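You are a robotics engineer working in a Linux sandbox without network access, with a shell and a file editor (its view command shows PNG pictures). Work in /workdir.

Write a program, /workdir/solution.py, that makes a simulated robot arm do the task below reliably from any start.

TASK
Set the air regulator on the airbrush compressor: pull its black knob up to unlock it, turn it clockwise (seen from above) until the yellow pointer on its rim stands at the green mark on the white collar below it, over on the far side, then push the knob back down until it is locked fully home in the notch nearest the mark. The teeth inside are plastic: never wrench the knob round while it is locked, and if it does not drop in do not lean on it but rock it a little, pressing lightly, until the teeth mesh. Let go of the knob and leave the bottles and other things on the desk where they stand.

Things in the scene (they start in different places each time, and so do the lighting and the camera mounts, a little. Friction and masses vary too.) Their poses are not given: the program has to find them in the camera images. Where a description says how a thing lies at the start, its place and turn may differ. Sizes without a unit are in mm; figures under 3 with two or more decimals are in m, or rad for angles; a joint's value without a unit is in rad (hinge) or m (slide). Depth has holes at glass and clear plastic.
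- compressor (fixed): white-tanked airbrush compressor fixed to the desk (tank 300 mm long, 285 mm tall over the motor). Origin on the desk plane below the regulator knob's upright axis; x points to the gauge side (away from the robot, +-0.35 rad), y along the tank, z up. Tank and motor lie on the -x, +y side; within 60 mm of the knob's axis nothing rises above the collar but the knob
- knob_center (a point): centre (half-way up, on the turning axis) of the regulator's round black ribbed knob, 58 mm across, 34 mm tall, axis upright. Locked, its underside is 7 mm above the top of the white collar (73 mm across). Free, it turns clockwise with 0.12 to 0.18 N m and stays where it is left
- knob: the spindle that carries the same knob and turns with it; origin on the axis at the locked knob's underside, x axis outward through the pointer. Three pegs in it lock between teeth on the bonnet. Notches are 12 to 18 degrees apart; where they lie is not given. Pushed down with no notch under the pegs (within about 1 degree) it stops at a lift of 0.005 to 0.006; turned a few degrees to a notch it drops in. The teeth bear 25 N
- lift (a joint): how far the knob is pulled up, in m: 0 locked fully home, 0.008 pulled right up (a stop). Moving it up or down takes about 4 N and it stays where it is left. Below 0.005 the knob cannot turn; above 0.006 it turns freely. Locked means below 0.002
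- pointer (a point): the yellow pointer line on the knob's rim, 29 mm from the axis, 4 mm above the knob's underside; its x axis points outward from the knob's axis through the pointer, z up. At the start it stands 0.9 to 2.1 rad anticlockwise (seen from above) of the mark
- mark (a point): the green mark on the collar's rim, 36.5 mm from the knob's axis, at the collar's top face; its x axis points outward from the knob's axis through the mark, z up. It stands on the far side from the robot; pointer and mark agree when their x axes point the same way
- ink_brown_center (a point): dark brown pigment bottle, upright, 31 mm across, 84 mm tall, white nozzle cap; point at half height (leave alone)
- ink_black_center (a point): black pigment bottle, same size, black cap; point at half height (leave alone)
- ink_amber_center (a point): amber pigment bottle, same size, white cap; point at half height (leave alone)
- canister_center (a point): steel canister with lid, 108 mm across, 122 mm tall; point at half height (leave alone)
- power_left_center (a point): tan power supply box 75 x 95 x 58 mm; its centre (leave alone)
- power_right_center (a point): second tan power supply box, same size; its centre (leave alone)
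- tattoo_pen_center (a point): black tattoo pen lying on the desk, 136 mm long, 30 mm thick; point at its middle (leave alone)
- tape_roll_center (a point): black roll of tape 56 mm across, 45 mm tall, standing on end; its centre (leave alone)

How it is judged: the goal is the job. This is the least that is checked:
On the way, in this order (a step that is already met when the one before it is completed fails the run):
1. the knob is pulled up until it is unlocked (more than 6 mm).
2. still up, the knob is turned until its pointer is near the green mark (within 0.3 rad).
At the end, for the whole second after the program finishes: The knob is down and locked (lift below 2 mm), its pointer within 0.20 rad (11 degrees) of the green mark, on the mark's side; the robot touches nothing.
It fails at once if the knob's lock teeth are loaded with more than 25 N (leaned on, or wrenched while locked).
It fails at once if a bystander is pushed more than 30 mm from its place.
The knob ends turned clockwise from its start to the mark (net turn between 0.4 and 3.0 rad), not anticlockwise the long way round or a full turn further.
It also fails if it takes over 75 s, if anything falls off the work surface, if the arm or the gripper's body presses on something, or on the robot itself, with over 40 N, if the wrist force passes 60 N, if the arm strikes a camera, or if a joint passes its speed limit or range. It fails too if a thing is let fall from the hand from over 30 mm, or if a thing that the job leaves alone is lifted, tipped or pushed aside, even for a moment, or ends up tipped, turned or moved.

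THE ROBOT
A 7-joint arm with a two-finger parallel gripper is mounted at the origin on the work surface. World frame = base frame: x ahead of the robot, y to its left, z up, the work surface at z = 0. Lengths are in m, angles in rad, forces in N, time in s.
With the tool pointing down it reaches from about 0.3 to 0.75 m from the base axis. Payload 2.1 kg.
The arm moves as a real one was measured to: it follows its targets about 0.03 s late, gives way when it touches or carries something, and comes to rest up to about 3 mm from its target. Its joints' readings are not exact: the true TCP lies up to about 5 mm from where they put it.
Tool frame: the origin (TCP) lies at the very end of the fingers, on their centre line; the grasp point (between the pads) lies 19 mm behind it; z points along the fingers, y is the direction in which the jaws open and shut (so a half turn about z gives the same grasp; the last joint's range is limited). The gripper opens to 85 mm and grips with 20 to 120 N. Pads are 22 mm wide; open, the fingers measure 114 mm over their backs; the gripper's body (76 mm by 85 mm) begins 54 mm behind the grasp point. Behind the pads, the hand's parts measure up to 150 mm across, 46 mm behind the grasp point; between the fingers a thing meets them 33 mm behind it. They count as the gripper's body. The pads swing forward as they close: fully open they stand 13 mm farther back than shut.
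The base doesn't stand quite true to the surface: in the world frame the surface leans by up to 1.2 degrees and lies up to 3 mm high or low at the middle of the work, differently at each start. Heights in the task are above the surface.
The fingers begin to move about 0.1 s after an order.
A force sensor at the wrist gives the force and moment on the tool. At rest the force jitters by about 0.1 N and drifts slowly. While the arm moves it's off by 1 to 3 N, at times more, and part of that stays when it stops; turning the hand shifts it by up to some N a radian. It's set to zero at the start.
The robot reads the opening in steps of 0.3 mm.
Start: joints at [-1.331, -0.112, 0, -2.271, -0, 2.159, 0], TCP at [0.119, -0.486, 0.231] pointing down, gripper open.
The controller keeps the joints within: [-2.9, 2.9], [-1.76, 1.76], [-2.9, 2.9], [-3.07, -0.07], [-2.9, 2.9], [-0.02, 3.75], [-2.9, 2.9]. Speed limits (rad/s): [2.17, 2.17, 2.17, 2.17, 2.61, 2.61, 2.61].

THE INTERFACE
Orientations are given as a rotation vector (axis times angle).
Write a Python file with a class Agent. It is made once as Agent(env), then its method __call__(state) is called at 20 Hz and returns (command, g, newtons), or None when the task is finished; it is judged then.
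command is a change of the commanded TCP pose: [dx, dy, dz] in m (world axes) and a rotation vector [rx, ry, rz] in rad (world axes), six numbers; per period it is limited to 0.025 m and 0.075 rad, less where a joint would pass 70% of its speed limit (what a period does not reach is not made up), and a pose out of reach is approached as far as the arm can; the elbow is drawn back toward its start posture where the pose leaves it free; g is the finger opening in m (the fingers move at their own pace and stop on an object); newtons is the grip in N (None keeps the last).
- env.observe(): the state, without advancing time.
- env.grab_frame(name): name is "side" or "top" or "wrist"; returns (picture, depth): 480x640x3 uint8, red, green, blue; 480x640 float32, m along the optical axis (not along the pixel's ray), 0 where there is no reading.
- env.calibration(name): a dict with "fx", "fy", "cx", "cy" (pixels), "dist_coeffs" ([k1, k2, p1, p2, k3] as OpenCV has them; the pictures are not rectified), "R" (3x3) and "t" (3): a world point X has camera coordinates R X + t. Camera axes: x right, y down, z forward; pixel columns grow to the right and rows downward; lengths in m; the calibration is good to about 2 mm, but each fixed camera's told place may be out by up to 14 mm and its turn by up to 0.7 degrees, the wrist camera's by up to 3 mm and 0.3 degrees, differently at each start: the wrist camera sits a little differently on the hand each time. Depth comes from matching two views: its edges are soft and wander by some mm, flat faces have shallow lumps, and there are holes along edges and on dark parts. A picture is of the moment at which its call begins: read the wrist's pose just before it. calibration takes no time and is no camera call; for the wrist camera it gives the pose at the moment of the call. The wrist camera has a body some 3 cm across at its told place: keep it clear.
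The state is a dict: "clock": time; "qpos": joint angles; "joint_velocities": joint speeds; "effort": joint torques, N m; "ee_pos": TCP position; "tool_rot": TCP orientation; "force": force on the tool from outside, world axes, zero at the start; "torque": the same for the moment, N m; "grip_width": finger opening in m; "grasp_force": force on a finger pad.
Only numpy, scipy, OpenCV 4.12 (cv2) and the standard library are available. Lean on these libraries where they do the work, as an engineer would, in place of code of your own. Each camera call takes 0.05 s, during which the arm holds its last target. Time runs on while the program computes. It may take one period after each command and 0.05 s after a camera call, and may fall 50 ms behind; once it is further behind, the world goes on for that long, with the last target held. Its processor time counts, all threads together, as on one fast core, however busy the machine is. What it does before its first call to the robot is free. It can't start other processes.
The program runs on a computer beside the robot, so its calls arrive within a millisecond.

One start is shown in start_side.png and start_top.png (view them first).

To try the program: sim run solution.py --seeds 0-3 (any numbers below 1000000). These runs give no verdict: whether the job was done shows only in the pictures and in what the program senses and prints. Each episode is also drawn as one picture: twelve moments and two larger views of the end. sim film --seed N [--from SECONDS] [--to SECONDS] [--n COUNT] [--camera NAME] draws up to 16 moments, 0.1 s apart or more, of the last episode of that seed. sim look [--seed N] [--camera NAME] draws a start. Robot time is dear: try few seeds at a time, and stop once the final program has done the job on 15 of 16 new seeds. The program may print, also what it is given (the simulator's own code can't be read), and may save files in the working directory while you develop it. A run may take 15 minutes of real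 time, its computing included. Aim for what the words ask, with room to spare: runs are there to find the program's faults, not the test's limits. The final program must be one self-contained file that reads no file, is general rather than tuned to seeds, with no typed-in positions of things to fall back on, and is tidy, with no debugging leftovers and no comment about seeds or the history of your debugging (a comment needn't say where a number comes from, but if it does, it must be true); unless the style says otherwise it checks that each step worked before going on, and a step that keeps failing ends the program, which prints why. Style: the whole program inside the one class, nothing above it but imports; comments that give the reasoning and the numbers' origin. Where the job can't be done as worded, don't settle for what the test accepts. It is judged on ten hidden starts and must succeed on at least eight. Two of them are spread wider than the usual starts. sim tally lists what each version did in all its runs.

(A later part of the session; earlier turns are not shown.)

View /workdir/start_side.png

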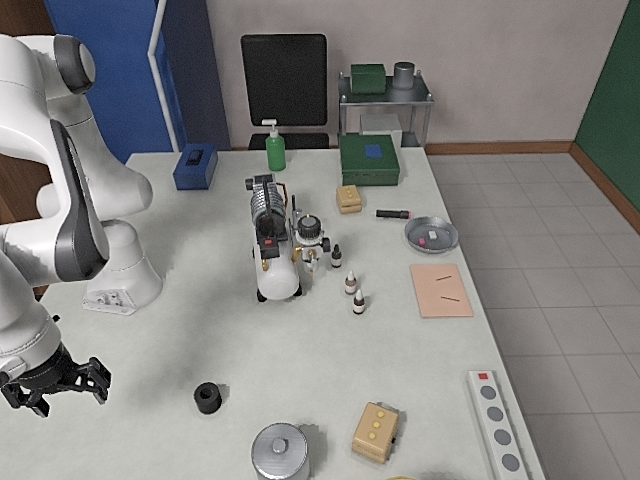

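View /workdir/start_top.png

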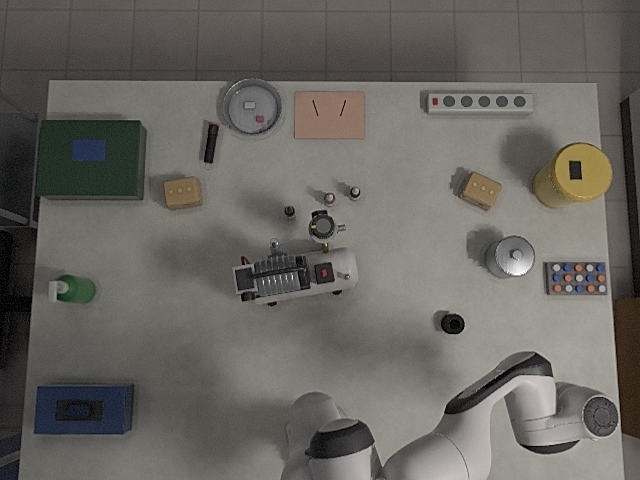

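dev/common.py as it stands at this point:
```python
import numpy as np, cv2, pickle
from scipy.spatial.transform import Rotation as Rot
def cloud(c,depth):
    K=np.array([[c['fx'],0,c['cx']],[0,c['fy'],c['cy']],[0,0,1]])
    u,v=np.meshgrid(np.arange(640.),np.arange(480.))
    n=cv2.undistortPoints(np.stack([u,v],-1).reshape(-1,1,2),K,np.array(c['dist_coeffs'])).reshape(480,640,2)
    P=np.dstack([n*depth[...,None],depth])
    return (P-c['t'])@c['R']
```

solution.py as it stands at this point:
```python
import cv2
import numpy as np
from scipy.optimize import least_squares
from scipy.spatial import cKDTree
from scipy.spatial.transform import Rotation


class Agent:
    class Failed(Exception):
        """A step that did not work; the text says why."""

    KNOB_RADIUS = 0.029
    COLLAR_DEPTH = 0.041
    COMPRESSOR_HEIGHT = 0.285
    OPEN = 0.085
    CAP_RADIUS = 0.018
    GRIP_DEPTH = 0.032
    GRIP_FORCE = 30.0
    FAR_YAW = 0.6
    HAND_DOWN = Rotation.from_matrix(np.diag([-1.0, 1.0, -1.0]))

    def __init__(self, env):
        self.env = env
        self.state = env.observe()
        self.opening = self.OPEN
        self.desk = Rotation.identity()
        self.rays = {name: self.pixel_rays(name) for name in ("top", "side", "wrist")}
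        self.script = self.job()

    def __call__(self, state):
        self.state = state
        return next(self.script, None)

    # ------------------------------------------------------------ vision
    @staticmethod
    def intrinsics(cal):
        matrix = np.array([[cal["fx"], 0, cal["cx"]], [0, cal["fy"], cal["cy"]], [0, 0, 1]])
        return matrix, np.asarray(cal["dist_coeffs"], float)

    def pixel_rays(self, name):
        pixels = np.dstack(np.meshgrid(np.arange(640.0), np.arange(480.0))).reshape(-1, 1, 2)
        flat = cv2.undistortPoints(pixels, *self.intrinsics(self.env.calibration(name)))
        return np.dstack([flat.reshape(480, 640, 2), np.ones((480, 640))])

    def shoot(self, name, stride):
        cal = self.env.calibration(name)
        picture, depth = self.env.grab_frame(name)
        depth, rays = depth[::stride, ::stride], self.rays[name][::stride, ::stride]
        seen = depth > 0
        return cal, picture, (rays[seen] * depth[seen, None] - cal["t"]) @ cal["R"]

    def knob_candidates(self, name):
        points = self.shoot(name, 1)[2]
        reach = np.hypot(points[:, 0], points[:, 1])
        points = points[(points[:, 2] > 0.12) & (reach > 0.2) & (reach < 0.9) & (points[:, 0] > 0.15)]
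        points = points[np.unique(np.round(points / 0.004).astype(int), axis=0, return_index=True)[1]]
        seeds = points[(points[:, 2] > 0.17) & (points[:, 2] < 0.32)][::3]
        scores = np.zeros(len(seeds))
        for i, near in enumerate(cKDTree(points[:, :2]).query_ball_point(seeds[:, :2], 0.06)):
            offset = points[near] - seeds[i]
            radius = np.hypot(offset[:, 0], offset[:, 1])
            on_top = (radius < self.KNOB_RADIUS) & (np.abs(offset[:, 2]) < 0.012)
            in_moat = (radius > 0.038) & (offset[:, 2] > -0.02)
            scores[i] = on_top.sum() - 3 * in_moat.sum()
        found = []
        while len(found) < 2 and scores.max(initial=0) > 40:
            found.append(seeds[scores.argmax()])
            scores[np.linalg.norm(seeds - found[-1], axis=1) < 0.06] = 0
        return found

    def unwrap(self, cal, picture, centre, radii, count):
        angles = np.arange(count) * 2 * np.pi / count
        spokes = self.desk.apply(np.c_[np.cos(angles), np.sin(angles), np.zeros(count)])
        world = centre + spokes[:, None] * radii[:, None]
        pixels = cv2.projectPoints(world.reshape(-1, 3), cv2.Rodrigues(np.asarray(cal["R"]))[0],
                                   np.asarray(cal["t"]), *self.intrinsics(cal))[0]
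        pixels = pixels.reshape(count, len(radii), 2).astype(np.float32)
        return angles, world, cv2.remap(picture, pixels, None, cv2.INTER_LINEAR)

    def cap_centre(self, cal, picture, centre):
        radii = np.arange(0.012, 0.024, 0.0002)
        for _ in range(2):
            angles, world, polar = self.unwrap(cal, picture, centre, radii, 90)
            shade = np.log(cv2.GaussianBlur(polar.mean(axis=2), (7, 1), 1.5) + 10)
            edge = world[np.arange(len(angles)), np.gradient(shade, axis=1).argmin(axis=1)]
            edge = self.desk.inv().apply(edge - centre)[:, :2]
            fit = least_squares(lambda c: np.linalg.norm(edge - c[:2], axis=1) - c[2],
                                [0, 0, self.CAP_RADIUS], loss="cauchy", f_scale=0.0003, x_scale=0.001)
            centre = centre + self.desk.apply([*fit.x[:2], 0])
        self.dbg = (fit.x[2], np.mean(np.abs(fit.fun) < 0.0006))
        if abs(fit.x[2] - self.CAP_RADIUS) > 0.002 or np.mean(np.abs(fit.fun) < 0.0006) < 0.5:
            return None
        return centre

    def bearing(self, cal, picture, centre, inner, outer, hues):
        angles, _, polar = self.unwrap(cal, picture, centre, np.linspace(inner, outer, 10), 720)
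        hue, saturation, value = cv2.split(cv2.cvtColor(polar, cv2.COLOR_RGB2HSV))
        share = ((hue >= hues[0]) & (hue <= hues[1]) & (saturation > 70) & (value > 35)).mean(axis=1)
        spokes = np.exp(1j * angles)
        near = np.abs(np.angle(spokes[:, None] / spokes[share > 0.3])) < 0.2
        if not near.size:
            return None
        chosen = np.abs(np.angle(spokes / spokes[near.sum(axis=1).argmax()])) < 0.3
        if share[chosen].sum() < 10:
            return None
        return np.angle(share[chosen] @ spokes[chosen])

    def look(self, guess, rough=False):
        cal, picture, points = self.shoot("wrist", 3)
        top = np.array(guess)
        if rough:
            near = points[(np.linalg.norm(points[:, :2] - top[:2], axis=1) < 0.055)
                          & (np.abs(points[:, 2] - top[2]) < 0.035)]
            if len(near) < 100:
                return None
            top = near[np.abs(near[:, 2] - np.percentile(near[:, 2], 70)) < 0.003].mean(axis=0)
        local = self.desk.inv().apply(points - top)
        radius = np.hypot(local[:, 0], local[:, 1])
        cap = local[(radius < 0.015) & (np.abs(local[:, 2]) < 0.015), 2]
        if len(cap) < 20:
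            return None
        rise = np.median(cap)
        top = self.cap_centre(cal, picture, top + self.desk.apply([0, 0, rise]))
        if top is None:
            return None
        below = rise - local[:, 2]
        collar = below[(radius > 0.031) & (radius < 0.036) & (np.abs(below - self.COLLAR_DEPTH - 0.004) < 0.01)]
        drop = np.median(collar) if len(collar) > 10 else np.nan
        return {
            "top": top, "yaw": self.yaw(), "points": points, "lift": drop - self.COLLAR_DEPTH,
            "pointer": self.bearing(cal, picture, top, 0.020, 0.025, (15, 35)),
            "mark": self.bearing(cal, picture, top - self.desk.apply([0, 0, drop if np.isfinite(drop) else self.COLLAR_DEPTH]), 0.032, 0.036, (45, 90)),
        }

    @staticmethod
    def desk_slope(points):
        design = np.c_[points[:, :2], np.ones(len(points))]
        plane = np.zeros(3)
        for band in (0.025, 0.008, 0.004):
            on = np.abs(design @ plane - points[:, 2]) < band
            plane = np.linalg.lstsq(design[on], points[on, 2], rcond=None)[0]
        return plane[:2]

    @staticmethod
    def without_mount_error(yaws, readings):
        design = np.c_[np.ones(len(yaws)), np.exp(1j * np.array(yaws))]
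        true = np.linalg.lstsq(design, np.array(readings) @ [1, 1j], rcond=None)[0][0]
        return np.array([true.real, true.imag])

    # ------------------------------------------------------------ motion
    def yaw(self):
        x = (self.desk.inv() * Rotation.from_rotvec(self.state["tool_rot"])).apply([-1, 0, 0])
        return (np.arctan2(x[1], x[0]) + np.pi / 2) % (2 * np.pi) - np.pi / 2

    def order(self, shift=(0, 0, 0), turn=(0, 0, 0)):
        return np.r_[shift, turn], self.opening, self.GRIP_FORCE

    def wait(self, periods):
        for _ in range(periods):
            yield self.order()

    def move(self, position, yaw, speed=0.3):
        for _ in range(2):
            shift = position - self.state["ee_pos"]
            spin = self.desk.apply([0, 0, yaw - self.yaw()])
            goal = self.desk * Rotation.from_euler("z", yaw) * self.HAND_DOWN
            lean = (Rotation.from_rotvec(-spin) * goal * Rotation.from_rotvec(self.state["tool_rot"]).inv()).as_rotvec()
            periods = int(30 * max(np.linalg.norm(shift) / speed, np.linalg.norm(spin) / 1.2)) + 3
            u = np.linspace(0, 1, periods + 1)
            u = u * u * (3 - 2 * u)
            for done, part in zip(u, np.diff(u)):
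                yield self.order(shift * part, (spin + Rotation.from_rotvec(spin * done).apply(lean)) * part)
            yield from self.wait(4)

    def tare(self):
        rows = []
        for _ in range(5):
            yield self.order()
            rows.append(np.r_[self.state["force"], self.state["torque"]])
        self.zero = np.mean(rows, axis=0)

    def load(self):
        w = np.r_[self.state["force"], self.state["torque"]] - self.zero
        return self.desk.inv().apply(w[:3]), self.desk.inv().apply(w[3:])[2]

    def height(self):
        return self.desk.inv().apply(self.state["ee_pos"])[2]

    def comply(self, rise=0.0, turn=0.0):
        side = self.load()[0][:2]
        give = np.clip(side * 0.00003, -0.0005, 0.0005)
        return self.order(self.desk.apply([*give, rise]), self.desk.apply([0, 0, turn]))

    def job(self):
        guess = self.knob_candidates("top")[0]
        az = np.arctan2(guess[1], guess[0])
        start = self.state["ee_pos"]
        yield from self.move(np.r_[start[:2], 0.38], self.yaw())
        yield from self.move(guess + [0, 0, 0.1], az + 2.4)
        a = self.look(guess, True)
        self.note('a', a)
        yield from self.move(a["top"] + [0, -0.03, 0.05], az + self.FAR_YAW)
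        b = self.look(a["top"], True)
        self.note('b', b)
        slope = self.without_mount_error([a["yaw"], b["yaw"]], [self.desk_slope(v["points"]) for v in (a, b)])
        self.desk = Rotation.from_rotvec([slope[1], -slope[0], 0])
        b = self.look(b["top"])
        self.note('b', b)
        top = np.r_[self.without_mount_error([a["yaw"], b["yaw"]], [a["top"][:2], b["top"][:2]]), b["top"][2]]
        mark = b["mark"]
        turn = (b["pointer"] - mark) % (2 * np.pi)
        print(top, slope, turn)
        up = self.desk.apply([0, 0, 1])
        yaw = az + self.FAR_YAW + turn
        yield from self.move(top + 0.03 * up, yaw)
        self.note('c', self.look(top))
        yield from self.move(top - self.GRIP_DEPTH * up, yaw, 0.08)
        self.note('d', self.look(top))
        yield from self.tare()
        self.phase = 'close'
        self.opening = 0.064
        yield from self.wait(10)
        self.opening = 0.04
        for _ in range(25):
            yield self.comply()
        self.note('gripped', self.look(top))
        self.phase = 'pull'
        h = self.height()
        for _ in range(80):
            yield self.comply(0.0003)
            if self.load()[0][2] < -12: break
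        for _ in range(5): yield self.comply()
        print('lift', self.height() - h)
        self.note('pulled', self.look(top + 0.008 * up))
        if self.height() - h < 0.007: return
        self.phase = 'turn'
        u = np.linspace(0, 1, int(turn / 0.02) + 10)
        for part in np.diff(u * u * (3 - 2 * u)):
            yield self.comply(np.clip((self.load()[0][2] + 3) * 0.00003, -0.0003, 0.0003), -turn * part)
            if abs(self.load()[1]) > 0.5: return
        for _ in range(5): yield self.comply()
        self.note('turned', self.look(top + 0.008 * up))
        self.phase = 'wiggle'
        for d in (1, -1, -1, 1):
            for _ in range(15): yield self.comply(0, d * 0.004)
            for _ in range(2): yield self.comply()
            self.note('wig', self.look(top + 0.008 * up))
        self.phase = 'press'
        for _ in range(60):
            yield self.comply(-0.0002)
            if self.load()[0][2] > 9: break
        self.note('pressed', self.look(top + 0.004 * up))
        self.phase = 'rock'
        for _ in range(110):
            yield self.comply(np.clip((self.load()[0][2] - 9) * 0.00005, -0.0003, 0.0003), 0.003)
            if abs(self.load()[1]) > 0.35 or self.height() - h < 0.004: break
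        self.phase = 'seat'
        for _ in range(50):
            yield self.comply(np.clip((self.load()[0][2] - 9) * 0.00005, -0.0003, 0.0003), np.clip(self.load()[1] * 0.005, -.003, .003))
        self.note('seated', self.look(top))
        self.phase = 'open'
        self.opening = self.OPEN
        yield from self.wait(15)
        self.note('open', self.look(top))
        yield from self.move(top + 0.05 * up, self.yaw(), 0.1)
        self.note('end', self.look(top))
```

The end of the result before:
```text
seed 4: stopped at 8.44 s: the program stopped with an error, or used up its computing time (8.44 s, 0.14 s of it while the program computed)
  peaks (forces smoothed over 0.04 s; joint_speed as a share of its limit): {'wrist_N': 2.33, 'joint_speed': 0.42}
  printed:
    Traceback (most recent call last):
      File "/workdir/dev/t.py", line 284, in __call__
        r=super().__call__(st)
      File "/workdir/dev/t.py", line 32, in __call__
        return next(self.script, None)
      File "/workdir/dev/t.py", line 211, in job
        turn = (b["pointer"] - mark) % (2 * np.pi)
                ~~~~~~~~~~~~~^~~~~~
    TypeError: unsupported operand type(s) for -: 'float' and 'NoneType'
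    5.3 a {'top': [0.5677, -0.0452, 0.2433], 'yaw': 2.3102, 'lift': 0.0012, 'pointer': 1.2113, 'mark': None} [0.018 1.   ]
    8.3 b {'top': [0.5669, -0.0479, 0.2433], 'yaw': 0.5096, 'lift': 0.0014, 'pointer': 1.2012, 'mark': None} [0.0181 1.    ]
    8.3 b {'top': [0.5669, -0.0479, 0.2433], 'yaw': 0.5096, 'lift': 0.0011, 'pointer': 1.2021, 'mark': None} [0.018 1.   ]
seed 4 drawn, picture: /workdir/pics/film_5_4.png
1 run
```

```bash
cd /workdir; sim film --seed 4 --from 8.2 --to 8.4 --n 1 --camera wrist; cat > dev/v3.py <<'E'
import sys;sys.path.insert(0,'..')
from common import *
from solution import Agent
for k in (0,1):
    d=pickle.load(open(f'../data/b{k}.pkl','rb'))
    c,im,dp,st=d['w'][2]
    class E:
        observe=lambda s:st
        calibration=lambda s,n:c
        grab_frame=lambda s,n:(im,dp)
    a=Agent(E());v=a.look(d['k'],True);v.pop('points');print(v)
    ang,_,p=a.unwrap(c,im,v['top']-[0,0,.042],np.array([.034]),180)
    h=cv2.cvtColor(p,cv2.COLOR_RGB2HSV)[:,0];print([(i,x.tolist()) for i,x in enumerate(h) if x[1]>50])
E
cd dev; python3 v3.py
```

```text
picture: /workdir/pics/part_0_4.png
{'top': array([ 0.46331092, -0.03943471,  0.24061165]), 'yaw': np.float64(0.7995646494644921), 'lift': np.float64(0.0008001598983961092), 'pointer': np.float64(1.5598469526526895), 'mark': np.float64(-0.3468139197649428)}
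[(149, [20, 51, 30]), (168, [60, 70, 102]), (169, [63, 101, 111]), (170, [64, 104, 118]), (171, [64, 99, 118]), (172, [61, 68, 116])]
{'top': array([ 0.53647478, -0.10644925,  0.23945874]), 'yaw': np.float64(0.7995440890074557), 'lift': np.float64(0.0009381344313758797), 'pointer': np.float64(1.2134714675507607), 'mark': np.float64(-0.8054694404913199)}
[(147, [17, 164, 14]), (155, [60, 72, 71]), (156, [63, 92, 78]), (157, [64, 94, 81]), (158, [62, 90, 74])]
```

View /workdir/pics/part_0_4.png

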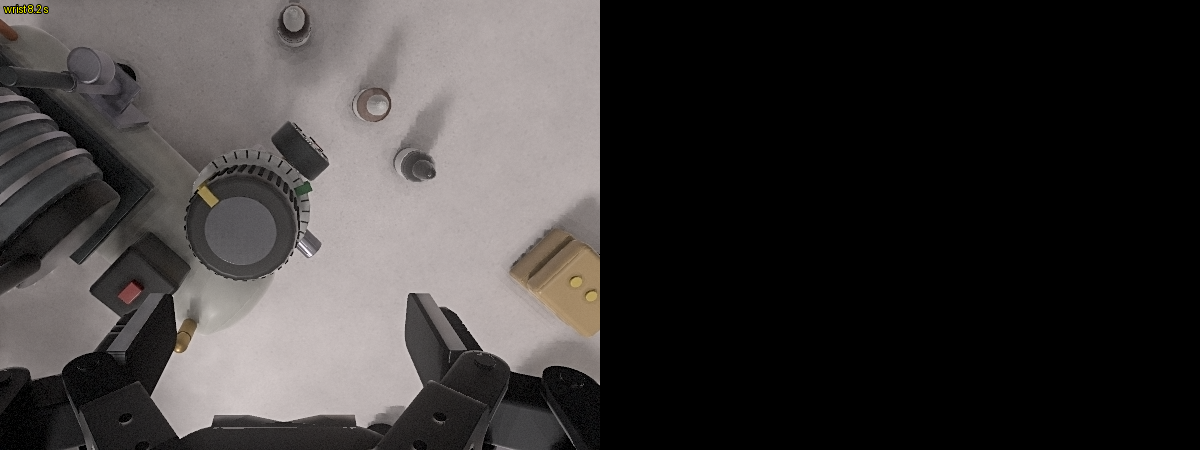

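```bash
cd /workdir; python3 - <<'E'
s=open('solution.py').read()
i=s.index('    def bearing(');j=s.index('    def look(')
s=s[:i]+'''    def bearing(self, cal, picture, centre, inner, outer, colour):
        angles, _, polar = self.unwrap(cal, picture, centre, np.linspace(inner, outer, 10), 720)
        red, green, blue = polar.mean(axis=1).T
        excess = green - np.maximum(red, blue) if colour == "green" else np.minimum(red, green) - blue
        score = gaussian_filter1d(excess / (green + 20), 3, mode="wrap")
        score -= np.median(score)
        self.dbg += (score.max(),)
        if score.max() < 0.08:
            return None
        spokes = np.exp(1j * angles)
        patch = (np.abs(np.angle(spokes / spokes[score.argmax()])) < 0.3) & (score > score.max() / 2)
        return np.angle(spokes[patch].sum())

'''+s[j:]
s=s.replace('(15, 35)','"yellow"').replace('(45, 90)','"green"').replace('from scipy.optimize','from scipy.ndimage import gaussian_filter1d\nfrom scipy.optimize').replace('COLLAR_DEPTH = 0.041','COLLAR_DEPTH = 0.042')
s=s.replace('''        b = self.look(b["top"])
''','''        m, y = b["mark"], az + self.FAR_YAW
        yield from self.move(b["top"] + [0.07*np.cos(m)-0.076*np.cos(y), 0.07*np.sin(m)-0.076*np.sin(y), 0.05], y)
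        b = self.look(b["top"])
''')
open('solution.py','w').write(s)
E
cat > dev/plot.py <<'E'
import sys,pickle,numpy as np,cv2
log,fr=pickle.load(open(sys.argv[1],'rb'))
t0=float(sys.argv[2]) if len(sys.argv)>2 else 0; t1=float(sys.argv[3]) if len(sys.argv)>3 else 99; step=int(sys.argv[4]) if len(sys.argv)>4 else 2
L=[l for l in log if l['phase']!='free'];c=np.zeros(6);l0=L[0]
for i,l in enumerate(L):
    if i%step==0 and t0<=l['clock']<=t1:
        w=np.r_[l['force'],l['torque']]-l['zero']
        print('%5.2f %-6s'%(l['clock'],l['phase']),'xy %5.1f %5.1f'%tuple((l['ee_pos']-l0['ee_pos'])[:2]*1e3),'cxy %5.1f %5.1f'%tuple(c[:2]*1e3),'h %5.2f ch %5.2f'%((l['h']-l0['h'])*1e3,c[2]*1e3),'yaw %7.2f cy %7.2f'%(np.degrees(l['yaw']-l0['yaw']),np.degrees(c[5])),'F %5.1f %5.1f %5.1f T %5.2f %5.2f %6.3f'%tuple(w),'w %.1f g %.0f'%(l['grip_width']*1e3,l['grasp_force']))
    if l['cmd'] is not None:c+=l['cmd']
E
cat solution.py dev/wrap.txt > dev/t.py; sim run dev/t.py --seeds 4; python3 dev/plot.py $(ls -t data/run*|head -1) 0 99 3
```

```text
seed 4: ran (38.24 s, 0.19 s of it while the program computed)
  peaks (forces smoothed over 0.04 s; joint_speed as a share of its limit): {'wrist_N': 12.5, 'joint_speed': 0.42}
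  printed:
    5.3 a {'top': [0.5677, -0.0452, 0.2433], 'yaw': 2.3102, 'lift': 0.0002, 'pointer': 1.213, 'mark': None} [0.018  1.     0.3293 0.0102]
    8.3 b {'top': [0.5669, -0.0479, 0.2433], 'yaw': 0.5096, 'lift': 0.0005, 'pointer': 1.1999, 'mark': -0.6894} [0.0181 1.     0.3397 0.2336]
    9.3 b {'top': [0.567, -0.0478, 0.2434], 'yaw': 0.5072, 'lift': 0.0, 'pointer': 1.1999, 'mark': -0.6807} [0.0181 0.9889 0.3546 0.2888]
    [ 0.56629264 -0.04624995  0.24338718] [-0.01579883  0.00106027] 1.8805922690238903
    12.4 c {'top': [0.5678, -0.0452, 0.2432], 'yaw': 2.3905, 'lift': -0.0, 'pointer': 1.2086, 'mark': None} [0.0181 1.     0.3401 0.0105]
    14.3 d {'top': [0.5681, -0.0454, 0.2431], 'yaw': 2.3902, 'lift': -0.0, 'pointer': 1.2261, 'mark': None} [0.0182 1.     0.3507 0.0087]
    16.4 gripped {'top': [0.5681, -0.0454, 0.2432], 'yaw': 2.3896, 'lift': 0.0002, 'pointer': 1.2217, 'mark': None} [0.0182 1.     0.3684 0.0077]
    lift 0.008353735194098905
    19.3 pulled {'top': [0.5684, -0.0454, 0.2514], 'yaw': 2.3895, 'lift': 0.008, 'pointer': 1.2217, 'mark': None} [0.0182 1.     0.3677 0.0101]
    24.7 turned {'top': [0.5674, -0.0484, 0.2511], 'yaw': 0.5129, 'lift': 0.008, 'pointer': -0.6501, 'mark': -0.6807} [0.018  1.     0.3284 0.2353]
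    25.6 wig {'top': [0.5675, -0.0483, 0.2512], 'yaw': 0.5676, 'lift': 0.0079, 'pointer': -0.5978, 'mark': -0.685} [0.018  1.     0.3339 0.2253]
    26.5 wig {'top': [0.5674, -0.0483, 0.2511], 'yaw': 0.5122, 'lift': 0.0079, 'pointer': -0.6501, 'mark': -0.6807} [0.018  1.     0.3274 0.2346]
    27.4 wig {'top': [0.5673, -0.0484, 0.2511], 'yaw': 0.4522, 'lift': 0.0078, 'pointer': -0.7112, 'mark': -0.6807} [0.0179 1.     0.3232 0.2362]
    28.3 wig {'top': [0.5674, -0.0483, 0.2512], 'yaw': 0.5077, 'lift': 0.0079, 'pointer': -0.6589, 'mark': -0.685} [0.0179 1.     0.3274 0.2342]
    31.4 pressed {'top': [0.5672, -0.0484, 0.2462], 'yaw': 0.51, 'lift': 0.0033, 'pointer': -0.6545, 'mark': -0.685} [0.0179 1.     0.3303 0.2243]
    34.0 seated {'top': [0.5671, -0.0484, 0.2428], 'yaw': 0.537, 'lift': -0.0001, 'pointer': -0.6327, 'mark': -0.6807} [0.018  1.     0.3339 0.2064]
    34.8 open {'top': [0.5673, -0.0484, 0.2431], 'yaw': 0.5374, 'lift': -0.0, 'pointer': -0.6283, 'mark': -0.6807} [0.018  0.9    0.3225 0.211 ]
    36.8 end {'top': [0.5668, -0.0478, 0.2432], 'yaw': 0.5372, 'lift': 0.0001, 'pointer': -0.637, 'mark': -0.685} [0.018  1.     0.3154 0.2082]
    data/run_567_-46.pkl
seed 4 drawn, picture: /workdir/pics/film_6_4.png
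1 run
14.64 close  xy   0.0   0.0 cxy   0.0   0.0 h  0.00 ch  0.00 yaw    0.00 cy    0.00 F   0.1   0.1  -0.1 T  0.00 -0.00  0.001 w 84.9 g 0
14.79 close  xy   0.0   0.0 cxy   0.0   0.0 h  0.00 ch  0.00 yaw   -0.00 cy    0.00 F   0.1   0.0  -0.1 T -0.00 -0.00 -0.004 w 79.3 g 0
14.94 close  xy   0.0   0.0 cxy   0.0   0.0 h -0.00 ch  0.00 yaw   -0.01 cy    0.00 F  -0.0  -0.1  -0.1 T  0.00 -0.00  0.000 w 64.2 g 0
15.09 close  xy  -0.0   0.0 cxy   0.0   0.0 h -0.01 ch  0.00 yaw   -0.02 cy    0.00 F   0.0  -0.2  -0.0 T -0.01  0.01  0.001 w 64.2 g 0
15.24 close  xy   0.0   0.0 cxy   0.0  -0.0 h -0.01 ch -0.00 yaw   -0.02 cy    0.00 F   0.1  -0.1  -0.0 T  0.01  0.00  0.003 w 64.2 g 0
15.39 close  xy   0.2   0.2 cxy   0.1  -0.0 h  0.41 ch -0.00 yaw   -0.02 cy    0.00 F  -0.4  -0.2   0.7 T -0.03  0.17 -0.003 w 57.2 g 34
15.54 close  xy   0.2   0.2 cxy   0.0   0.0 h  0.41 ch -0.00 yaw   -0.02 cy    0.00 F  -0.6  -0.1   0.6 T  0.01  0.17  0.000 w 57.2 g 34
15.69 close  xy   0.2   0.2 cxy  -0.0   0.0 h  0.41 ch  0.00 yaw   -0.02 cy    0.00 F  -0.8   0.2   0.6 T  0.04  0.16 -0.002 w 57.2 g 34
15.84 close  xy   0.2   0.2 cxy  -0.1   0.0 h  0.40 ch  0.00 yaw   -0.01 cy    0.00 F  -0.8   0.2   0.5 T  0.05  0.15  0.002 w 57.2 g 34
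15.99 close  xy   0.2   0.2 cxy  -0.2   0.0 h  0.40 ch  0.00 yaw   -0.01 cy    0.00 F  -0.6   0.2   0.4 T  0.06  0.16 -0.009 w 57.2 g 34
16.14 close  xy   0.2   0.2 cxy  -0.2   0.1 h  0.40 ch  0.00 yaw   -0.02 cy    0.00 F  -0.8   0.1   0.5 T  0.05  0.16  0.001 w 57.2 g 34
16.29 close  xy   0.2   0.2 cxy  -0.3   0.1 h  0.40 ch  0.00 yaw   -0.02 cy    0.00 F  -0.8   0.0   0.6 T  0.06  0.16  0.001 w 57.2 g 34
16.49 pull   xy   0.2   0.2 cxy  -0.3   0.1 h  0.39 ch  0.31 yaw   -0.02 cy    0.00 F  -0.6   0.0   0.6 T  0.06  0.16  0.004 w 57.2 g 34
16.64 pull   xy   0.2   0.2 cxy  -0.4   0.1 h  0.42 ch  1.21 yaw   -0.02 cy    0.00 F  -0.2  -0.1  -0.1 T  0.05  0.11 -0.001 w 57.2 g 34
16.79 pull   xy   0.2   0.2 cxy  -0.4   0.1 h  0.45 ch  2.11 yaw   -0.02 cy    0.00 F  -0.2   0.2  -1.5 T  0.04  0.01 -0.001 w 57.2 g 34
16.94 pull   xy   0.2   0.2 cxy  -0.3   0.1 h  0.51 ch  3.01 yaw   -0.02 cy    0.00 F   0.3   0.1  -2.9 T  0.03 -0.09  0.002 w 57.2 g 34
17.09 pull   xy   0.3   0.2 cxy  -0.3   0.1 h  0.67 ch  3.91 yaw   -0.02 cy    0.00 F   0.3   0.2  -3.7 T  0.04 -0.06  0.004 w 57.2 g 34
17.24 pull   xy   0.3   0.2 cxy  -0.3   0.1 h  1.73 ch  4.80 yaw   -0.02 cy    0.00 F   0.5  -0.2  -3.5 T  0.02 -0.06  0.013 w 57.2 g 34
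17.39 pull   xy   0.3   0.2 cxy  -0.2   0.1 h  2.69 ch  5.70 yaw   -0.02 cy    0.00 F   0.2   0.0  -3.5 T  0.03 -0.05 -0.002 w 57.2 g 34
17.54 pull   xy   0.3   0.2 cxy  -0.2   0.1 h  3.48 ch  6.60 yaw   -0.02 cy    0.00 F  -0.0   0.3  -3.7 T  0.04 -0.03  0.002 w 57.2 g 34
17.69 pull   xy   0.3   0.2 cxy  -0.2   0.1 h  4.43 ch  7.50 yaw   -0.02 cy    0.00 F   0.4   0.2  -3.8 T  0.04 -0.04  0.007 w 57.2 g 34
17.84 pull   xy   0.3   0.2 cxy  -0.1   0.1 h  5.30 ch  8.40 yaw   -0.02 cy    0.00 F  -0.1  -0.1  -3.7 T  0.04 -0.02  0.001 w 57.2 g 34
17.99 pull   xy   0.3   0.2 cxy  -0.1   0.2 h  6.19 ch  9.30 yaw   -0.02 cy    0.00 F   0.3   0.2  -4.0 T  0.03 -0.01  0.008 w 57.2 g 34
18.14 pull   xy   0.3   0.2 cxy  -0.0   0.2 h  7.11 ch 10.20 yaw   -0.02 cy    0.00 F   0.0   0.1  -3.7 T  0.03 -0.01  0.002 w 57.2 g 34
18.29 pull   xy   0.4   0.2 cxy  -0.0   0.1 h  7.99 ch 11.10 yaw   -0.02 cy    0.00 F  -0.2  -0.2  -4.4 T  0.03 -0.01 -0.000 w 57.2 g 34
18.44 pull   xy   0.3   0.2 cxy   0.0   0.1 h  8.48 ch 12.00 yaw   -0.02 cy    0.00 F   1.2  -0.3  -5.1 T  0.02 -0.30  0.004 w 57.2 g 34
18.59 pull   xy   0.4   0.2 cxy   0.1   0.1 h  8.54 ch 12.90 yaw   -0.02 cy    0.00 F   0.9  -0.2  -6.9 T  0.02 -0.26  0.009 w 57.2 g 34
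18.74 pull   xy   0.4   0.2 cxy   0.3   0.1 h  8.61 ch 13.80 yaw   -0.02 cy    0.00 F   1.6  -0.1  -9.1 T  0.02 -0.42  0.011 w 57.2 g 34
18.89 pull   xy   0.4   0.2 cxy   0.4   0.1 h  8.67 ch 14.69 yaw   -0.02 cy    0.00 F   1.8  -0.3 -10.8 T  0.01 -0.57  0.014 w 57.2 g 34
19.04 pull   xy   0.4   0.2 cxy   0.7   0.0 h  8.74 ch 15.59 yaw   -0.02 cy    0.00 F   2.3  -0.2 -12.5 T  0.02 -0.67  0.012 w 57.2 g 35
19.19 pull   xy   0.4   0.2 cxy   0.9   0.0 h  8.74 ch 15.59 yaw   -0.02 cy    0.00 F   1.9  -0.1 -12.6 T  0.02 -0.58  0.009 w 57.2 g 35
19.39 turn   xy   0.4   0.2 cxy   1.1  -0.0 h  8.74 ch 15.30 yaw   -0.02 cy   -0.03 F   1.5  -0.1 -11.9 T  0.03 -0.49  0.016 w 57.2 g 35
19.54 turn   xy   0.4   0.2 cxy   1.2  -0.0 h  8.70 ch 14.53 yaw   -0.20 cy   -0.47 F   1.1   0.3 -10.8 T  0.08 -0.38  0.125 w 57.2 g 35
19.69 turn   xy   0.4   0.2 cxy   1.3  -0.0 h  8.67 ch 13.87 yaw   -1.08 cy   -1.43 F   0.7  -0.3  -9.5 T  0.07 -0.30  0.128 w 57.2 g 35
19.84 turn   xy   0.4   0.2 cxy   1.3  -0.0 h  8.64 ch 13.30 yaw   -2.45 cy   -2.85 F   0.5  -0.0  -8.6 T  0.07 -0.26  0.124 w 57.2 g 35
19.99 turn   xy   0.4   0.2 cxy   1.4  -0.0 h  8.60 ch 12.82 yaw   -4.26 cy   -4.72 F   0.8  -0.1  -7.6 T  0.07 -0.22  0.125 w 57.2 g 35
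20.14 turn   xy   0.4   0.2 cxy   1.5  -0.0 h  8.59 ch 12.41 yaw   -6.49 cy   -6.99 F   0.6   0.9  -6.9 T  0.08 -0.16  0.124 w 57.2 g 35
20.29 turn   xy   0.4   0.3 cxy   1.5   0.0 h  8.57 ch 12.08 yaw   -9.10 cy   -9.65 F   0.4  -0.1  -6.2 T  0.07 -0.17  0.125 w 57.2 g 35
20.44 turn   xy   0.5   0.3 cxy   1.6   0.0 h  8.56 ch 11.79 yaw  -12.07 cy  -12.65 F   0.9   0.2  -6.4 T  0.08 -0.16  0.126 w 57.2 g 35
20.59 turn   xy   0.5   0.3 cxy   1.6   0.0 h  8.53 ch 11.51 yaw  -15.35 cy  -15.96 F   0.4  -0.5  -5.8 T  0.08 -0.16  0.131 w 57.2 g 35
20.74 turn   xy   0.5   0.3 cxy   1.6   0.0 h  8.52 ch 11.28 yaw  -18.91 cy  -19.56 F  -0.1   0.0  -5.7 T  0.09 -0.17  0.134 w 57.2 g 35
20.89 turn   xy   0.5   0.3 cxy   1.6   0.0 h  8.52 ch 11.07 yaw  -22.73 cy  -23.40 F   0.4   0.0  -5.6 T  0.08 -0.20  0.133 w 57.2 g 35
21.04 turn   xy   0.5   0.3 cxy   1.6   0.1 h  8.49 ch 10.84 yaw  -26.77 cy  -27.47 F  -0.9   0.4  -5.2 T  0.08 -0.17  0.138 w 57.2 g 35
21.19 turn   xy   0.6   0.3 cxy   1.6   0.1 h  8.49 ch 10.67 yaw  -31.00 cy  -31.72 F  -0.0   0.8  -5.1 T  0.08 -0.18  0.134 w 57.2 g 35
21.34 turn   xy   0.6   0.3 cxy   1.6   0.1 h  8.48 ch 10.54 yaw  -35.39 cy  -36.12 F  -0.0   0.7  -5.1 T  0.08 -0.17  0.142 w 57.2 g 35
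21.49 turn   xy   0.6   0.3 cxy   1.6   0.2 h  8.47 ch 10.40 yaw  -39.91 cy  -40.65 F  -1.0   1.3  -4.0 T  0.06 -0.15  0.143 w 57.2 g 35
21.64 turn   xy   0.7   0.3 cxy   1.5   0.2 h  8.46 ch 10.31 yaw  -44.52 cy  -45.27 F   0.1   0.2  -4.6 T  0.04 -0.16  0.149 w 57.2 g 35
21.79 turn   xy   0.7   0.3 cxy   1.5   0.2 h  8.45 ch 10.16 yaw  -49.19 cy  -49.95 F  -0.2   0.1  -3.9 T  0.04 -0.16  0.145 w 57.2 g 35
21.94 turn   xy   0.7   0.3 cxy   1.5   0.3 h  8.45 ch 10.06 yaw  -53.90 cy  -54.65 F  -0.6   0.2  -3.0 T  0.02 -0.17  0.154 w 57.2 g 35
22.09 turn   xy   0.8   0.3 cxy   1.4   0.3 h  8.43 ch 10.02 yaw  -58.60 cy  -59.35 F   0.2   0.3  -4.0 T  0.00 -0.19  0.152 w 57.2 g 35
22.24 turn   xy   0.8   0.3 cxy   1.5   0.4 h  8.43 ch  9.91 yaw  -63.26 cy  -64.01 F   0.7   0.4  -4.7 T -0.01 -0.17  0.147 w 57.2 g 35
22.39 turn   xy   0.8   0.3 cxy   1.6   0.3 h  8.42 ch  9.78 yaw  -67.87 cy  -68.60 F   1.4   0.2  -3.3 T -0.03 -0.15  0.146 w 57.2 g 35
22.54 turn   xy   0.8   0.3 cxy   1.6   0.4 h  8.41 ch  9.73 yaw  -72.37 cy  -73.10 F   0.3   0.4  -3.8 T -0.05 -0.16  0.163 w 57.2 g 35
22.69 turn   xy   0.9   0.3 cxy   1.6   0.4 h  8.40 ch  9.66 yaw  -76.75 cy  -77.45 F   0.3  -0.5  -3.6 T -0.07 -0.16  0.160 w 57.2 g 35
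22.84 turn   xy   0.9   0.3 cxy   1.6   0.4 h  8.40 ch  9.67 yaw  -80.96 cy  -81.65 F  -0.3   0.1  -3.1 T -0.08 -0.18  0.154 w 57.2 g 35
22.99 turn   xy   0.9   0.2 cxy   1.6   0.3 h  8.40 ch  9.64 yaw  -84.98 cy  -85.64 F  -0.3  -0.2  -3.1 T -0.07 -0.18  0.151 w 57.2 g 35
23.14 turn   xy   0.9   0.2 cxy   1.6   0.3 h  8.40 ch  9.62 yaw  -88.77 cy  -89.41 F   0.2   0.3  -3.6 T -0.08 -0.16  0.166 w 57.2 g 35
23.29 turn   xy   0.9   0.2 cxy   1.6   0.4 h  8.39 ch  9.59 yaw  -92.31 cy  -92.91 F   0.1   0.7  -3.2 T -0.11 -0.17  0.158 w 57.2 g 35
23.44 turn   xy   1.0   0.2 cxy   1.6   0.4 h  8.40 ch  9.56 yaw  -95.56 cy  -96.13 F   0.0  -0.2  -3.3 T -0.13 -0.15  0.159 w 57.2 g 35
23.59 turn   xy   1.0   0.2 cxy   1.6   0.4 h  8.38 ch  9.53 yaw  -98.49 cy  -99.02 F  -0.2  -0.4  -3.4 T -0.15 -0.15  0.168 w 57.2 g 35
23.74 turn   xy   1.0   0.2 cxy   1.6   0.3 h  8.39 ch  9.50 yaw -101.07 cy -101.55 F  -0.5  -0.6  -2.8 T -0.16 -0.14  0.173 w 57.2 g 35
23.89 turn   xy   1.0   0.2 cxy   1.6   0.3 h  8.39 ch  9.52 yaw -103.26 cy -103.69 F  -0.1  -0.5  -2.7 T -0.18 -0.12  0.172 w 57.2 g 35
24.04 turn   xy   1.0   0.1 cxy   1.6   0.2 h  8.38 ch  9.51 yaw -105.03 cy -105.41 F   0.7   0.1  -2.6 T -0.22 -0.12  0.176 w 57.2 g 35
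24.19 turn   xy   1.0   0.1 cxy   1.6   0.2 h  8.38 ch  9.54 yaw -106.36 cy -106.68 F   0.2  -0.5  -3.0 T -0.26 -0.10  0.163 w 57.2 g 35
24.34 turn   xy   1.0   0.1 cxy   1.6   0.1 h  8.39 ch  9.54 yaw -107.20 cy -107.47 F  -0.3  -1.0  -3.0 T -0.28 -0.09  0.166 w 57.2 g 35
24.49 turn   xy   1.0   0.1 cxy   1.6   0.1 h  8.38 ch  9.53 yaw -107.54 cy -107.74 F  -0.5  -0.7  -3.1 T -0.29 -0.09  0.173 w 57.2 g 35
24.64 turn   xy   1.0   0.1 cxy   1.5   0.0 h  8.38 ch  9.53 yaw -107.54 cy -107.74 F  -0.5  -0.3  -3.0 T -0.20 -0.10  0.166 w 57.2 g 35
24.84 wiggle xy   1.0   0.1 cxy   1.5  -0.0 h  8.39 ch  9.53 yaw -107.54 cy -107.51 F  -0.4  -0.8  -3.0 T -0.33 -0.09  0.158 w 57.2 g 35
24.99 wiggle xy   1.0   0.1 cxy   1.4  -0.1 h  8.37 ch  9.53 yaw -107.04 cy -106.82 F  -0.4  -0.9  -2.8 T -0.25 -0.08 -0.073 w 57.2 g 35
25.14 wiggle xy   1.0   0.1 cxy   1.4  -0.2 h  8.38 ch  9.53 yaw -106.35 cy -106.13 F  -0.6  -0.2  -2.5 T -0.23 -0.06 -0.068 w 57.2 g 35
25.29 wiggle xy   1.0   0.1 cxy   1.4  -0.2 h  8.37 ch  9.53 yaw -105.66 cy -105.44 F  -0.4  -0.3  -2.5 T -0.24 -0.03 -0.064 w 57.2 g 35
25.44 wiggle xy   1.0   0.2 cxy   1.3  -0.2 h  8.37 ch  9.53 yaw -104.98 cy -104.76 F  -0.7  -0.4  -2.7 T -0.24 -0.02 -0.064 w 57.2 g 35
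25.59 wiggle xy   1.0   0.2 cxy   1.3  -0.3 h  8.36 ch  9.53 yaw -104.41 cy -104.30 F  -0.7  -0.1  -2.3 T -0.17 -0.00 -0.070 w 57.2 g 35
25.79 wiggle xy   1.0   0.1 cxy   1.2  -0.3 h  8.36 ch  9.54 yaw -104.59 cy -104.76 F  -0.8  -0.1  -2.2 T -0.14 -0.01  0.040 w 57.2 g 35
25.94 wiggle xy   1.0   0.1 cxy   1.1  -0.3 h  8.36 ch  9.54 yaw -105.18 cy -105.44 F  -0.4  -0.3  -2.0 T -0.11 -0.01  0.169 w 57.2 g 35
26.09 wiggle xy   1.0   0.1 cxy   1.1  -0.3 h  8.36 ch  9.54 yaw -105.87 cy -106.13 F  -0.5  -0.1  -2.1 T -0.12 -0.03  0.167 w 57.2 g 35
26.24 wiggle xy   1.0   0.1 cxy   1.1  -0.3 h  8.36 ch  9.54 yaw -106.55 cy -106.82 F  -0.5   0.1  -2.2 T -0.14 -0.05  0.172 w 57.2 g 35
26.39 wiggle xy   1.0   0.1 cxy   1.0  -0.3 h  8.36 ch  9.54 yaw -107.24 cy -107.51 F  -0.8  -0.1  -2.6 T -0.15 -0.06  0.166 w 57.2 g 35
26.54 wiggle xy   1.0   0.1 cxy   0.9  -0.3 h  8.36 ch  9.54 yaw -107.58 cy -107.74 F  -0.8  -0.1  -2.4 T -0.17 -0.06  0.167 w 57.2 g 35
26.74 wiggle xy   1.0   0.1 cxy   0.9  -0.3 h  8.36 ch  9.54 yaw -108.16 cy -108.42 F  -0.3  -0.0  -2.4 T -0.15 -0.07  0.170 w 57.2 g 35
26.89 wiggle xy   1.0   0.1 cxy   0.9  -0.3 h  8.36 ch  9.54 yaw -108.85 cy -109.11 F  -1.0   0.4  -2.0 T -0.16 -0.07  0.166 w 57.2 g 35
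27.04 wiggle xy   1.0   0.1 cxy   0.8  -0.3 h  8.37 ch  9.54 yaw -109.54 cy -109.80 F  -0.5  -0.0  -2.3 T -0.17 -0.09  0.168 w 57.2 g 35
27.19 wiggle xy   1.0   0.1 cxy   0.7  -0.3 h  8.36 ch  9.54 yaw -110.22 cy -110.49 F  -0.4   0.5  -2.3 T -0.18 -0.11  0.170 w 57.2 g 35
27.34 wiggle xy   1.0   0.1 cxy   0.7  -0.3 h  8.36 ch  9.54 yaw -110.91 cy -111.17 F   0.1  -0.2  -2.4 T -0.20 -0.12  0.169 w 57.2 g 35
27.54 wiggle xy   1.0   0.1 cxy   0.7  -0.3 h  8.35 ch  9.54 yaw -111.00 cy -110.94 F  -0.3  -0.2  -1.9 T -0.21 -0.12  0.154 w 57.2 g 35
27.69 wiggle xy   1.0   0.1 cxy   0.7  -0.3 h  8.36 ch  9.54 yaw -110.48 cy -110.26 F  -0.6  -0.4  -1.9 T -0.18 -0.09 -0.070 w 57.2 g 35
27.84 wiggle xy   1.0   0.1 cxy   0.6  -0.4 h  8.35 ch  9.54 yaw -109.79 cy -109.57 F  -0.5  -0.5  -1.6 T -0.17 -0.08 -0.065 w 57.2 g 35
27.99 wiggle xy   1.0   0.1 cxy   0.6  -0.4 h  8.36 ch  9.55 yaw -109.10 cy -108.88 F  -1.0  -0.4  -2.0 T -0.18 -0.06 -0.067 w 57.2 g 35
28.14 wiggle xy   1.0   0.1 cxy   0.5  -0.4 h  8.36 ch  9.55 yaw -108.41 cy -108.19 F  -0.5  -0.1  -1.9 T -0.18 -0.04 -0.070 w 57.2 g 35
28.29 wiggle xy   1.0   0.1 cxy   0.4  -0.4 h  8.36 ch  9.55 yaw -107.84 cy -107.74 F  -0.5  -0.2  -1.9 T -0.13 -0.04 -0.061 w 57.2 g 35
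28.49 press  xy   1.0   0.1 cxy   0.4  -0.4 h  8.36 ch  9.15 yaw -107.85 cy -107.74 F  -0.5  -0.2  -1.9 T -0.15 -0.04 -0.074 w 57.2 g 35
28.64 press  xy   1.0   0.1 cxy   0.4  -0.5 h  8.34 ch  8.55 yaw -107.85 cy -107.74 F  -0.5  -0.3  -1.3 T -0.15 -0.08 -0.073 w 57.2 g 35
28.79 press  xy   1.0   0.1 cxy   0.3  -0.5 h  8.30 ch  7.95 yaw -107.85 cy -107.74 F  -0.1  -0.2  -0.8 T -0.14 -0.11 -0.069 w 57.2 g 35
28.94 press  xy   1.0   0.1 cxy   0.3  -0.5 h  8.25 ch  7.35 yaw -107.85 cy -107.74 F  -0.7  -0.3   0.6 T -0.13  0.01 -0.061 w 57.2 g 36
29.09 press  xy   1.0   0.1 cxy   0.2  -0.5 h  8.21 ch  6.75 yaw -107.85 cy -107.74 F  -0.9  -0.1   1.7 T -0.12  0.09 -0.075 w 57.2 g 36
29.24 press  xy   1.0   0.1 cxy   0.1  -0.5 h  8.07 ch  6.15 yaw -107.85 cy -107.74 F  -0.9  -0.4   2.1 T -0.12  0.09 -0.064 w 57.2 g 36
29.39 press  xy   0.9   0.1 cxy  -0.0  -0.6 h  7.54 ch  5.55 yaw -107.85 cy -107.74 F  -0.5   0.0   2.3 T -0.10  0.01 -0.072 w 57.2 g 36
29.54 press  xy   0.9   0.1 cxy  -0.0  -0.5 h  7.13 ch  4.95 yaw -107.85 cy -107.74 F  -0.3  -0.0   2.1 T -0.13 -0.05 -0.061 w 57.2 g 36
29.69 press  xy   0.9   0.1 cxy  -0.1  -0.6 h  6.74 ch  4.35 yaw -107.85 cy -107.74 F   0.2  -0.2   2.2 T -0.13 -0.12 -0.061 w 57.2 g 36
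29.84 press  xy   0.9   0.1 cxy  -0.1  -0.6 h  6.33 ch  3.75 yaw -107.85 cy -107.74 F   0.0  -0.5   2.3 T -0.13 -0.17 -0.066 w 57.2 g 36
29.99 press  xy   0.9   0.1 cxy  -0.1  -0.6 h  5.77 ch  3.15 yaw -107.85 cy -107.74 F   0.1  -0.4   2.6 T -0.11 -0.14 -0.065 w 57.2 g 36
30.14 press  xy   0.9   0.1 cxy  -0.1  -0.6 h  5.51 ch  2.55 yaw -107.85 cy -107.74 F  -0.3  -0.0   3.0 T -0.10 -0.10 -0.065 w 57.2 g 36
30.29 press  xy   0.9   0.1 cxy  -0.1  -0.6 h  5.30 ch  1.95 yaw -107.85 cy -107.74 F  -0.3   0.1   3.7 T -0.10 -0.06 -0.060 w 57.2 g 36
30.44 press  xy   0.9   0.1 cxy  -0.2  -0.6 h  5.12 ch  1.36 yaw -107.85 cy -107.74 F  -0.1  -0.1   4.3 T -0.10 -0.03 -0.051 w 57.2 g 36
30.59 press  xy   0.8   0.1 cxy  -0.2  -0.6 h  4.74 ch  0.76 yaw -107.83 cy -107.74 F  -0.1   0.0   4.9 T -0.11 -0.05  0.041 w 57.2 g 36
30.74 press  xy   0.8   0.1 cxy  -0.2  -0.6 h  4.44 ch  0.16 yaw -107.78 cy -107.74 F  -0.5   0.2   5.6 T -0.10  0.03  0.078 w 57.2 g 36
30.89 press  xy   0.8   0.1 cxy  -0.3  -0.6 h  4.29 ch -0.44 yaw -107.77 cy -107.74 F  -0.4   0.0   6.0 T -0.09  0.01  0.085 w 57.2 g 36
31.04 press  xy   0.8   0.1 cxy  -0.4  -0.6 h  3.96 ch -1.04 yaw -107.75 cy -107.74 F  -0.9   0.3   6.7 T -0.10  0.07  0.124 w 57.2 g 36
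31.19 press  xy   0.8   0.1 cxy  -0.4  -0.6 h  3.72 ch -1.64 yaw -107.74 cy -107.74 F  -0.3  -0.1   7.2 T -0.10  0.04  0.142 w 57.2 g 36
31.34 press  xy   0.8   0.1 cxy  -0.5  -0.6 h  3.44 ch -2.24 yaw -107.72 cy -107.74 F  -0.5   0.0   7.9 T -0.09  0.10  0.175 w 57.2 g 36
31.54 seat   xy   0.8   0.1 cxy  -0.6  -0.6 h  2.91 ch -2.59 yaw -107.51 cy -107.52 F  -0.2  -0.2   7.8 T -0.07  0.04  0.179 w 57.2 g 36
31.69 seat   xy   0.8   0.1 cxy  -0.6  -0.6 h  2.57 ch -2.81 yaw -107.36 cy -107.37 F  -0.5  -0.1   7.7 T -0.07  0.03  0.182 w 57.2 g 36
31.84 seat   xy   0.8   0.1 cxy  -0.7  -0.6 h  2.43 ch -3.03 yaw -107.21 cy -107.21 F  -0.1  -0.2   7.2 T -0.09 -0.01  0.168 w 57.2 g 36
31.99 seat   xy   0.8   0.1 cxy  -0.7  -0.6 h  2.02 ch -3.32 yaw -107.07 cy -107.07 F   0.0  -0.5   7.6 T -0.09 -0.04  0.156 w 57.2 g 36
32.14 seat   xy   0.8   0.1 cxy  -0.7  -0.6 h  1.72 ch -3.55 yaw -106.95 cy -106.94 F  -0.3   0.1   6.4 T -0.09 -0.04  0.154 w 57.2 g 36
32.29 seat   xy   0.8   0.1 cxy  -0.8  -0.6 h  1.27 ch -3.89 yaw -106.82 cy -106.81 F  -0.2  -0.2   7.0 T -0.09 -0.05  0.150 w 57.2 g 36
32.44 seat   xy   0.8   0.1 cxy  -0.8  -0.6 h  0.87 ch -4.20 yaw -106.71 cy -106.69 F  -0.2   0.1   6.6 T -0.07 -0.06  0.135 w 57.2 g 36
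32.59 seat   xy   0.7   0.1 cxy  -0.8  -0.6 h  0.38 ch -4.60 yaw -106.60 cy -106.58 F  -0.5  -0.1   6.6 T -0.09 -0.07  0.128 w 57.2 g 36
32.74 seat   xy   0.8   0.1 cxy  -0.9  -0.6 h  0.02 ch -4.95 yaw -106.51 cy -106.48 F  -0.2   0.2   7.2 T -0.07 -0.01  0.112 w 57.2 g 36
32.89 seat   xy   0.7   0.1 cxy  -0.9  -0.6 h -0.00 ch -5.22 yaw -106.43 cy -106.39 F  -0.3   0.1   7.2 T -0.08 -0.04  0.091 w 57.2 g 36
33.04 seat   xy   0.7   0.1 cxy  -1.0  -0.6 h -0.01 ch -5.46 yaw -106.37 cy -106.32 F  -0.3  -0.0   7.8 T -0.08  0.00  0.073 w 57.2 g 36
33.19 seat   xy   0.7   0.1 cxy  -1.0  -0.6 h -0.04 ch -5.61 yaw -106.32 cy -106.26 F  -0.4   0.1   8.1 T -0.07  0.03  0.057 w 57.2 g 36
33.34 seat   xy   0.7   0.1 cxy  -1.1  -0.6 h -0.06 ch -5.72 yaw -106.28 cy -106.22 F  -0.5   0.2   8.5 T -0.06  0.04  0.050 w 57.2 g 36
33.49 seat   xy   0.7   0.1 cxy  -1.1  -0.6 h -0.05 ch -5.79 yaw -106.24 cy -106.18 F  -0.7   0.2   8.4 T -0.08  0.05  0.042 w 57.2 g 36
33.64 seat   xy   0.7   0.1 cxy  -1.2  -0.6 h -0.06 ch -5.85 yaw -106.22 cy -106.14 F  -0.3  -0.1   8.8 T -0.07  0.07  0.032 w 57.2 g 36
33.79 seat   xy   0.7   0.1 cxy  -1.3  -0.6 h -0.06 ch -5.86 yaw -106.20 cy -106.12 F  -0.5   0.1   8.8 T -0.07  0.07  0.031 w 57.2 g 37
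33.94 seat   xy   0.7   0.1 cxy  -1.3  -0.6 h -0.06 ch -5.87 yaw -106.17 cy -106.09 F  -0.5  -0.1   9.0 T -0.06  0.07  0.032 w 57.2 g 37
34.14 open   xy   0.7   0.1 cxy  -1.3  -0.6 h -0.07 ch -5.87 yaw -106.16 cy -106.08 F  -0.5  -0.0   9.1 T -0.07  0.06  0.013 w 57.2 g 37
34.29 open   xy  -1.6   0.6 cxy  -1.3  -0.6 h -6.64 ch -5.87 yaw -106.14 cy -106.08 F  -0.8   0.4  -1.1 T  0.07 -0.09 -0.004 w 77.0 g 0
34.44 open   xy  -0.1   0.4 cxy  -1.3  -0.6 h -6.14 ch -5.87 yaw -106.14 cy -106.08 F  -0.0   0.2  -0.5 T  0.05 -0.11  0.002 w 84.9 g 0
34.59 open   xy   0.1   0.4 cxy  -1.3  -0.6 h -5.99 ch -5.87 yaw -106.14 cy -106.08 F  -0.1   0.3  -0.2 T  0.05 -0.11  0.002 w 84.9 g 0
34.74 open   xy   0.1   0.4 cxy  -1.3  -0.6 h -6.00 ch -5.87 yaw -106.14 cy -106.08 F  -0.3   0.6  -0.3 T  0.05 -0.09 -0.002 w 84.9 g 0
34.94 open   xy   0.1   0.4 cxy  -1.3  -0.6 h -5.91 ch -4.67 yaw -106.14 cy -106.08 F  -0.4   0.3  -0.4 T  0.05 -0.11  0.014 w 84.9 g 0
35.09 open   xy   0.5   0.3 cxy  -1.2  -0.6 h -1.89 ch  1.09 yaw -106.14 cy -106.08 F   0.2  -0.1  -0.5 T  0.05 -0.13  0.001 w 84.9 g 0
35.24 open   xy   0.5   0.3 cxy  -1.1  -0.6 h  8.15 ch 10.56 yaw -106.14 cy -106.08 F   0.3   0.0  -0.7 T  0.04 -0.12  0.004 w 84.9 g 0
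35.39 open   xy   0.7   0.3 cxy  -0.9  -0.7 h 19.72 ch 22.56 yaw -106.14 cy -106.08 F  -1.2   0.5  -0.6 T  0.04 -0.12 -0.001 w 84.9 g 0
35.54 open   xy   0.9   0.3 cxy  -0.8  -0.7 h 33.01 ch 35.94 yaw -106.14 cy -106.08 F  -0.1   0.2  -0.2 T  0.04 -0.11  0.001 w 84.9 g 0
35.69 open   xy   1.0   0.3 cxy  -0.6  -0.7 h 46.95 ch 49.51 yaw -106.15 cy -106.08 F   0.8   0.5  -0.7 T  0.04 -0.12  0.004 w 84.9 g 0
35.84 open   xy   1.2   0.2 cxy  -0.4  -0.8 h 59.80 ch 62.10 yaw -106.15 cy -106.08 F   0.2   0.2  -0.3 T  0.04 -0.12 -0.008 w 84.9 g 0
35.99 open   xy   1.4   0.2 cxy  -0.3  -0.8 h 70.82 ch 72.55 yaw -106.15 cy -106.08 F   0.0  -1.0   0.0 T  0.05 -0.12 -0.000 w 84.9 g 0
36.14 open   xy   1.4   0.2 cxy  -0.2  -0.8 h 78.71 ch 79.67 yaw -106.15 cy -106.08 F  -0.2   0.7   0.2 T  0.03 -0.12  0.003 w 84.9 g 0
36.29 open   xy   1.5   0.2 cxy  -0.1  -0.9 h 82.26 ch 82.31 yaw -106.15 cy -106.08 F   0.1   0.5   0.5 T  0.04 -0.12  0.002 w 84.9 g 0
36.44 open   xy   1.4   0.2 cxy  -0.1  -0.9 h 82.36 ch 82.31 yaw -106.15 cy -106.08 F  -0.1   0.5  -0.3 T  0.05 -0.12 -0.007 w 84.9 g 0
36.59 open   xy   1.4   0.2 cxy  -0.2  -0.9 h 82.36 ch 82.19 yaw -106.15 cy -106.08 F  -0.1   0.3  -0.3 T  0.05 -0.12  0.002 w 84.9 g 0
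36.74 open   xy   1.4   0.2 cxy  -0.2  -1.0 h 82.35 ch 82.14 yaw -106.15 cy -106.07 F  -0.1   0.3  -0.4 T  0.04 -0.12  0.003 w 84.9 g 0
```

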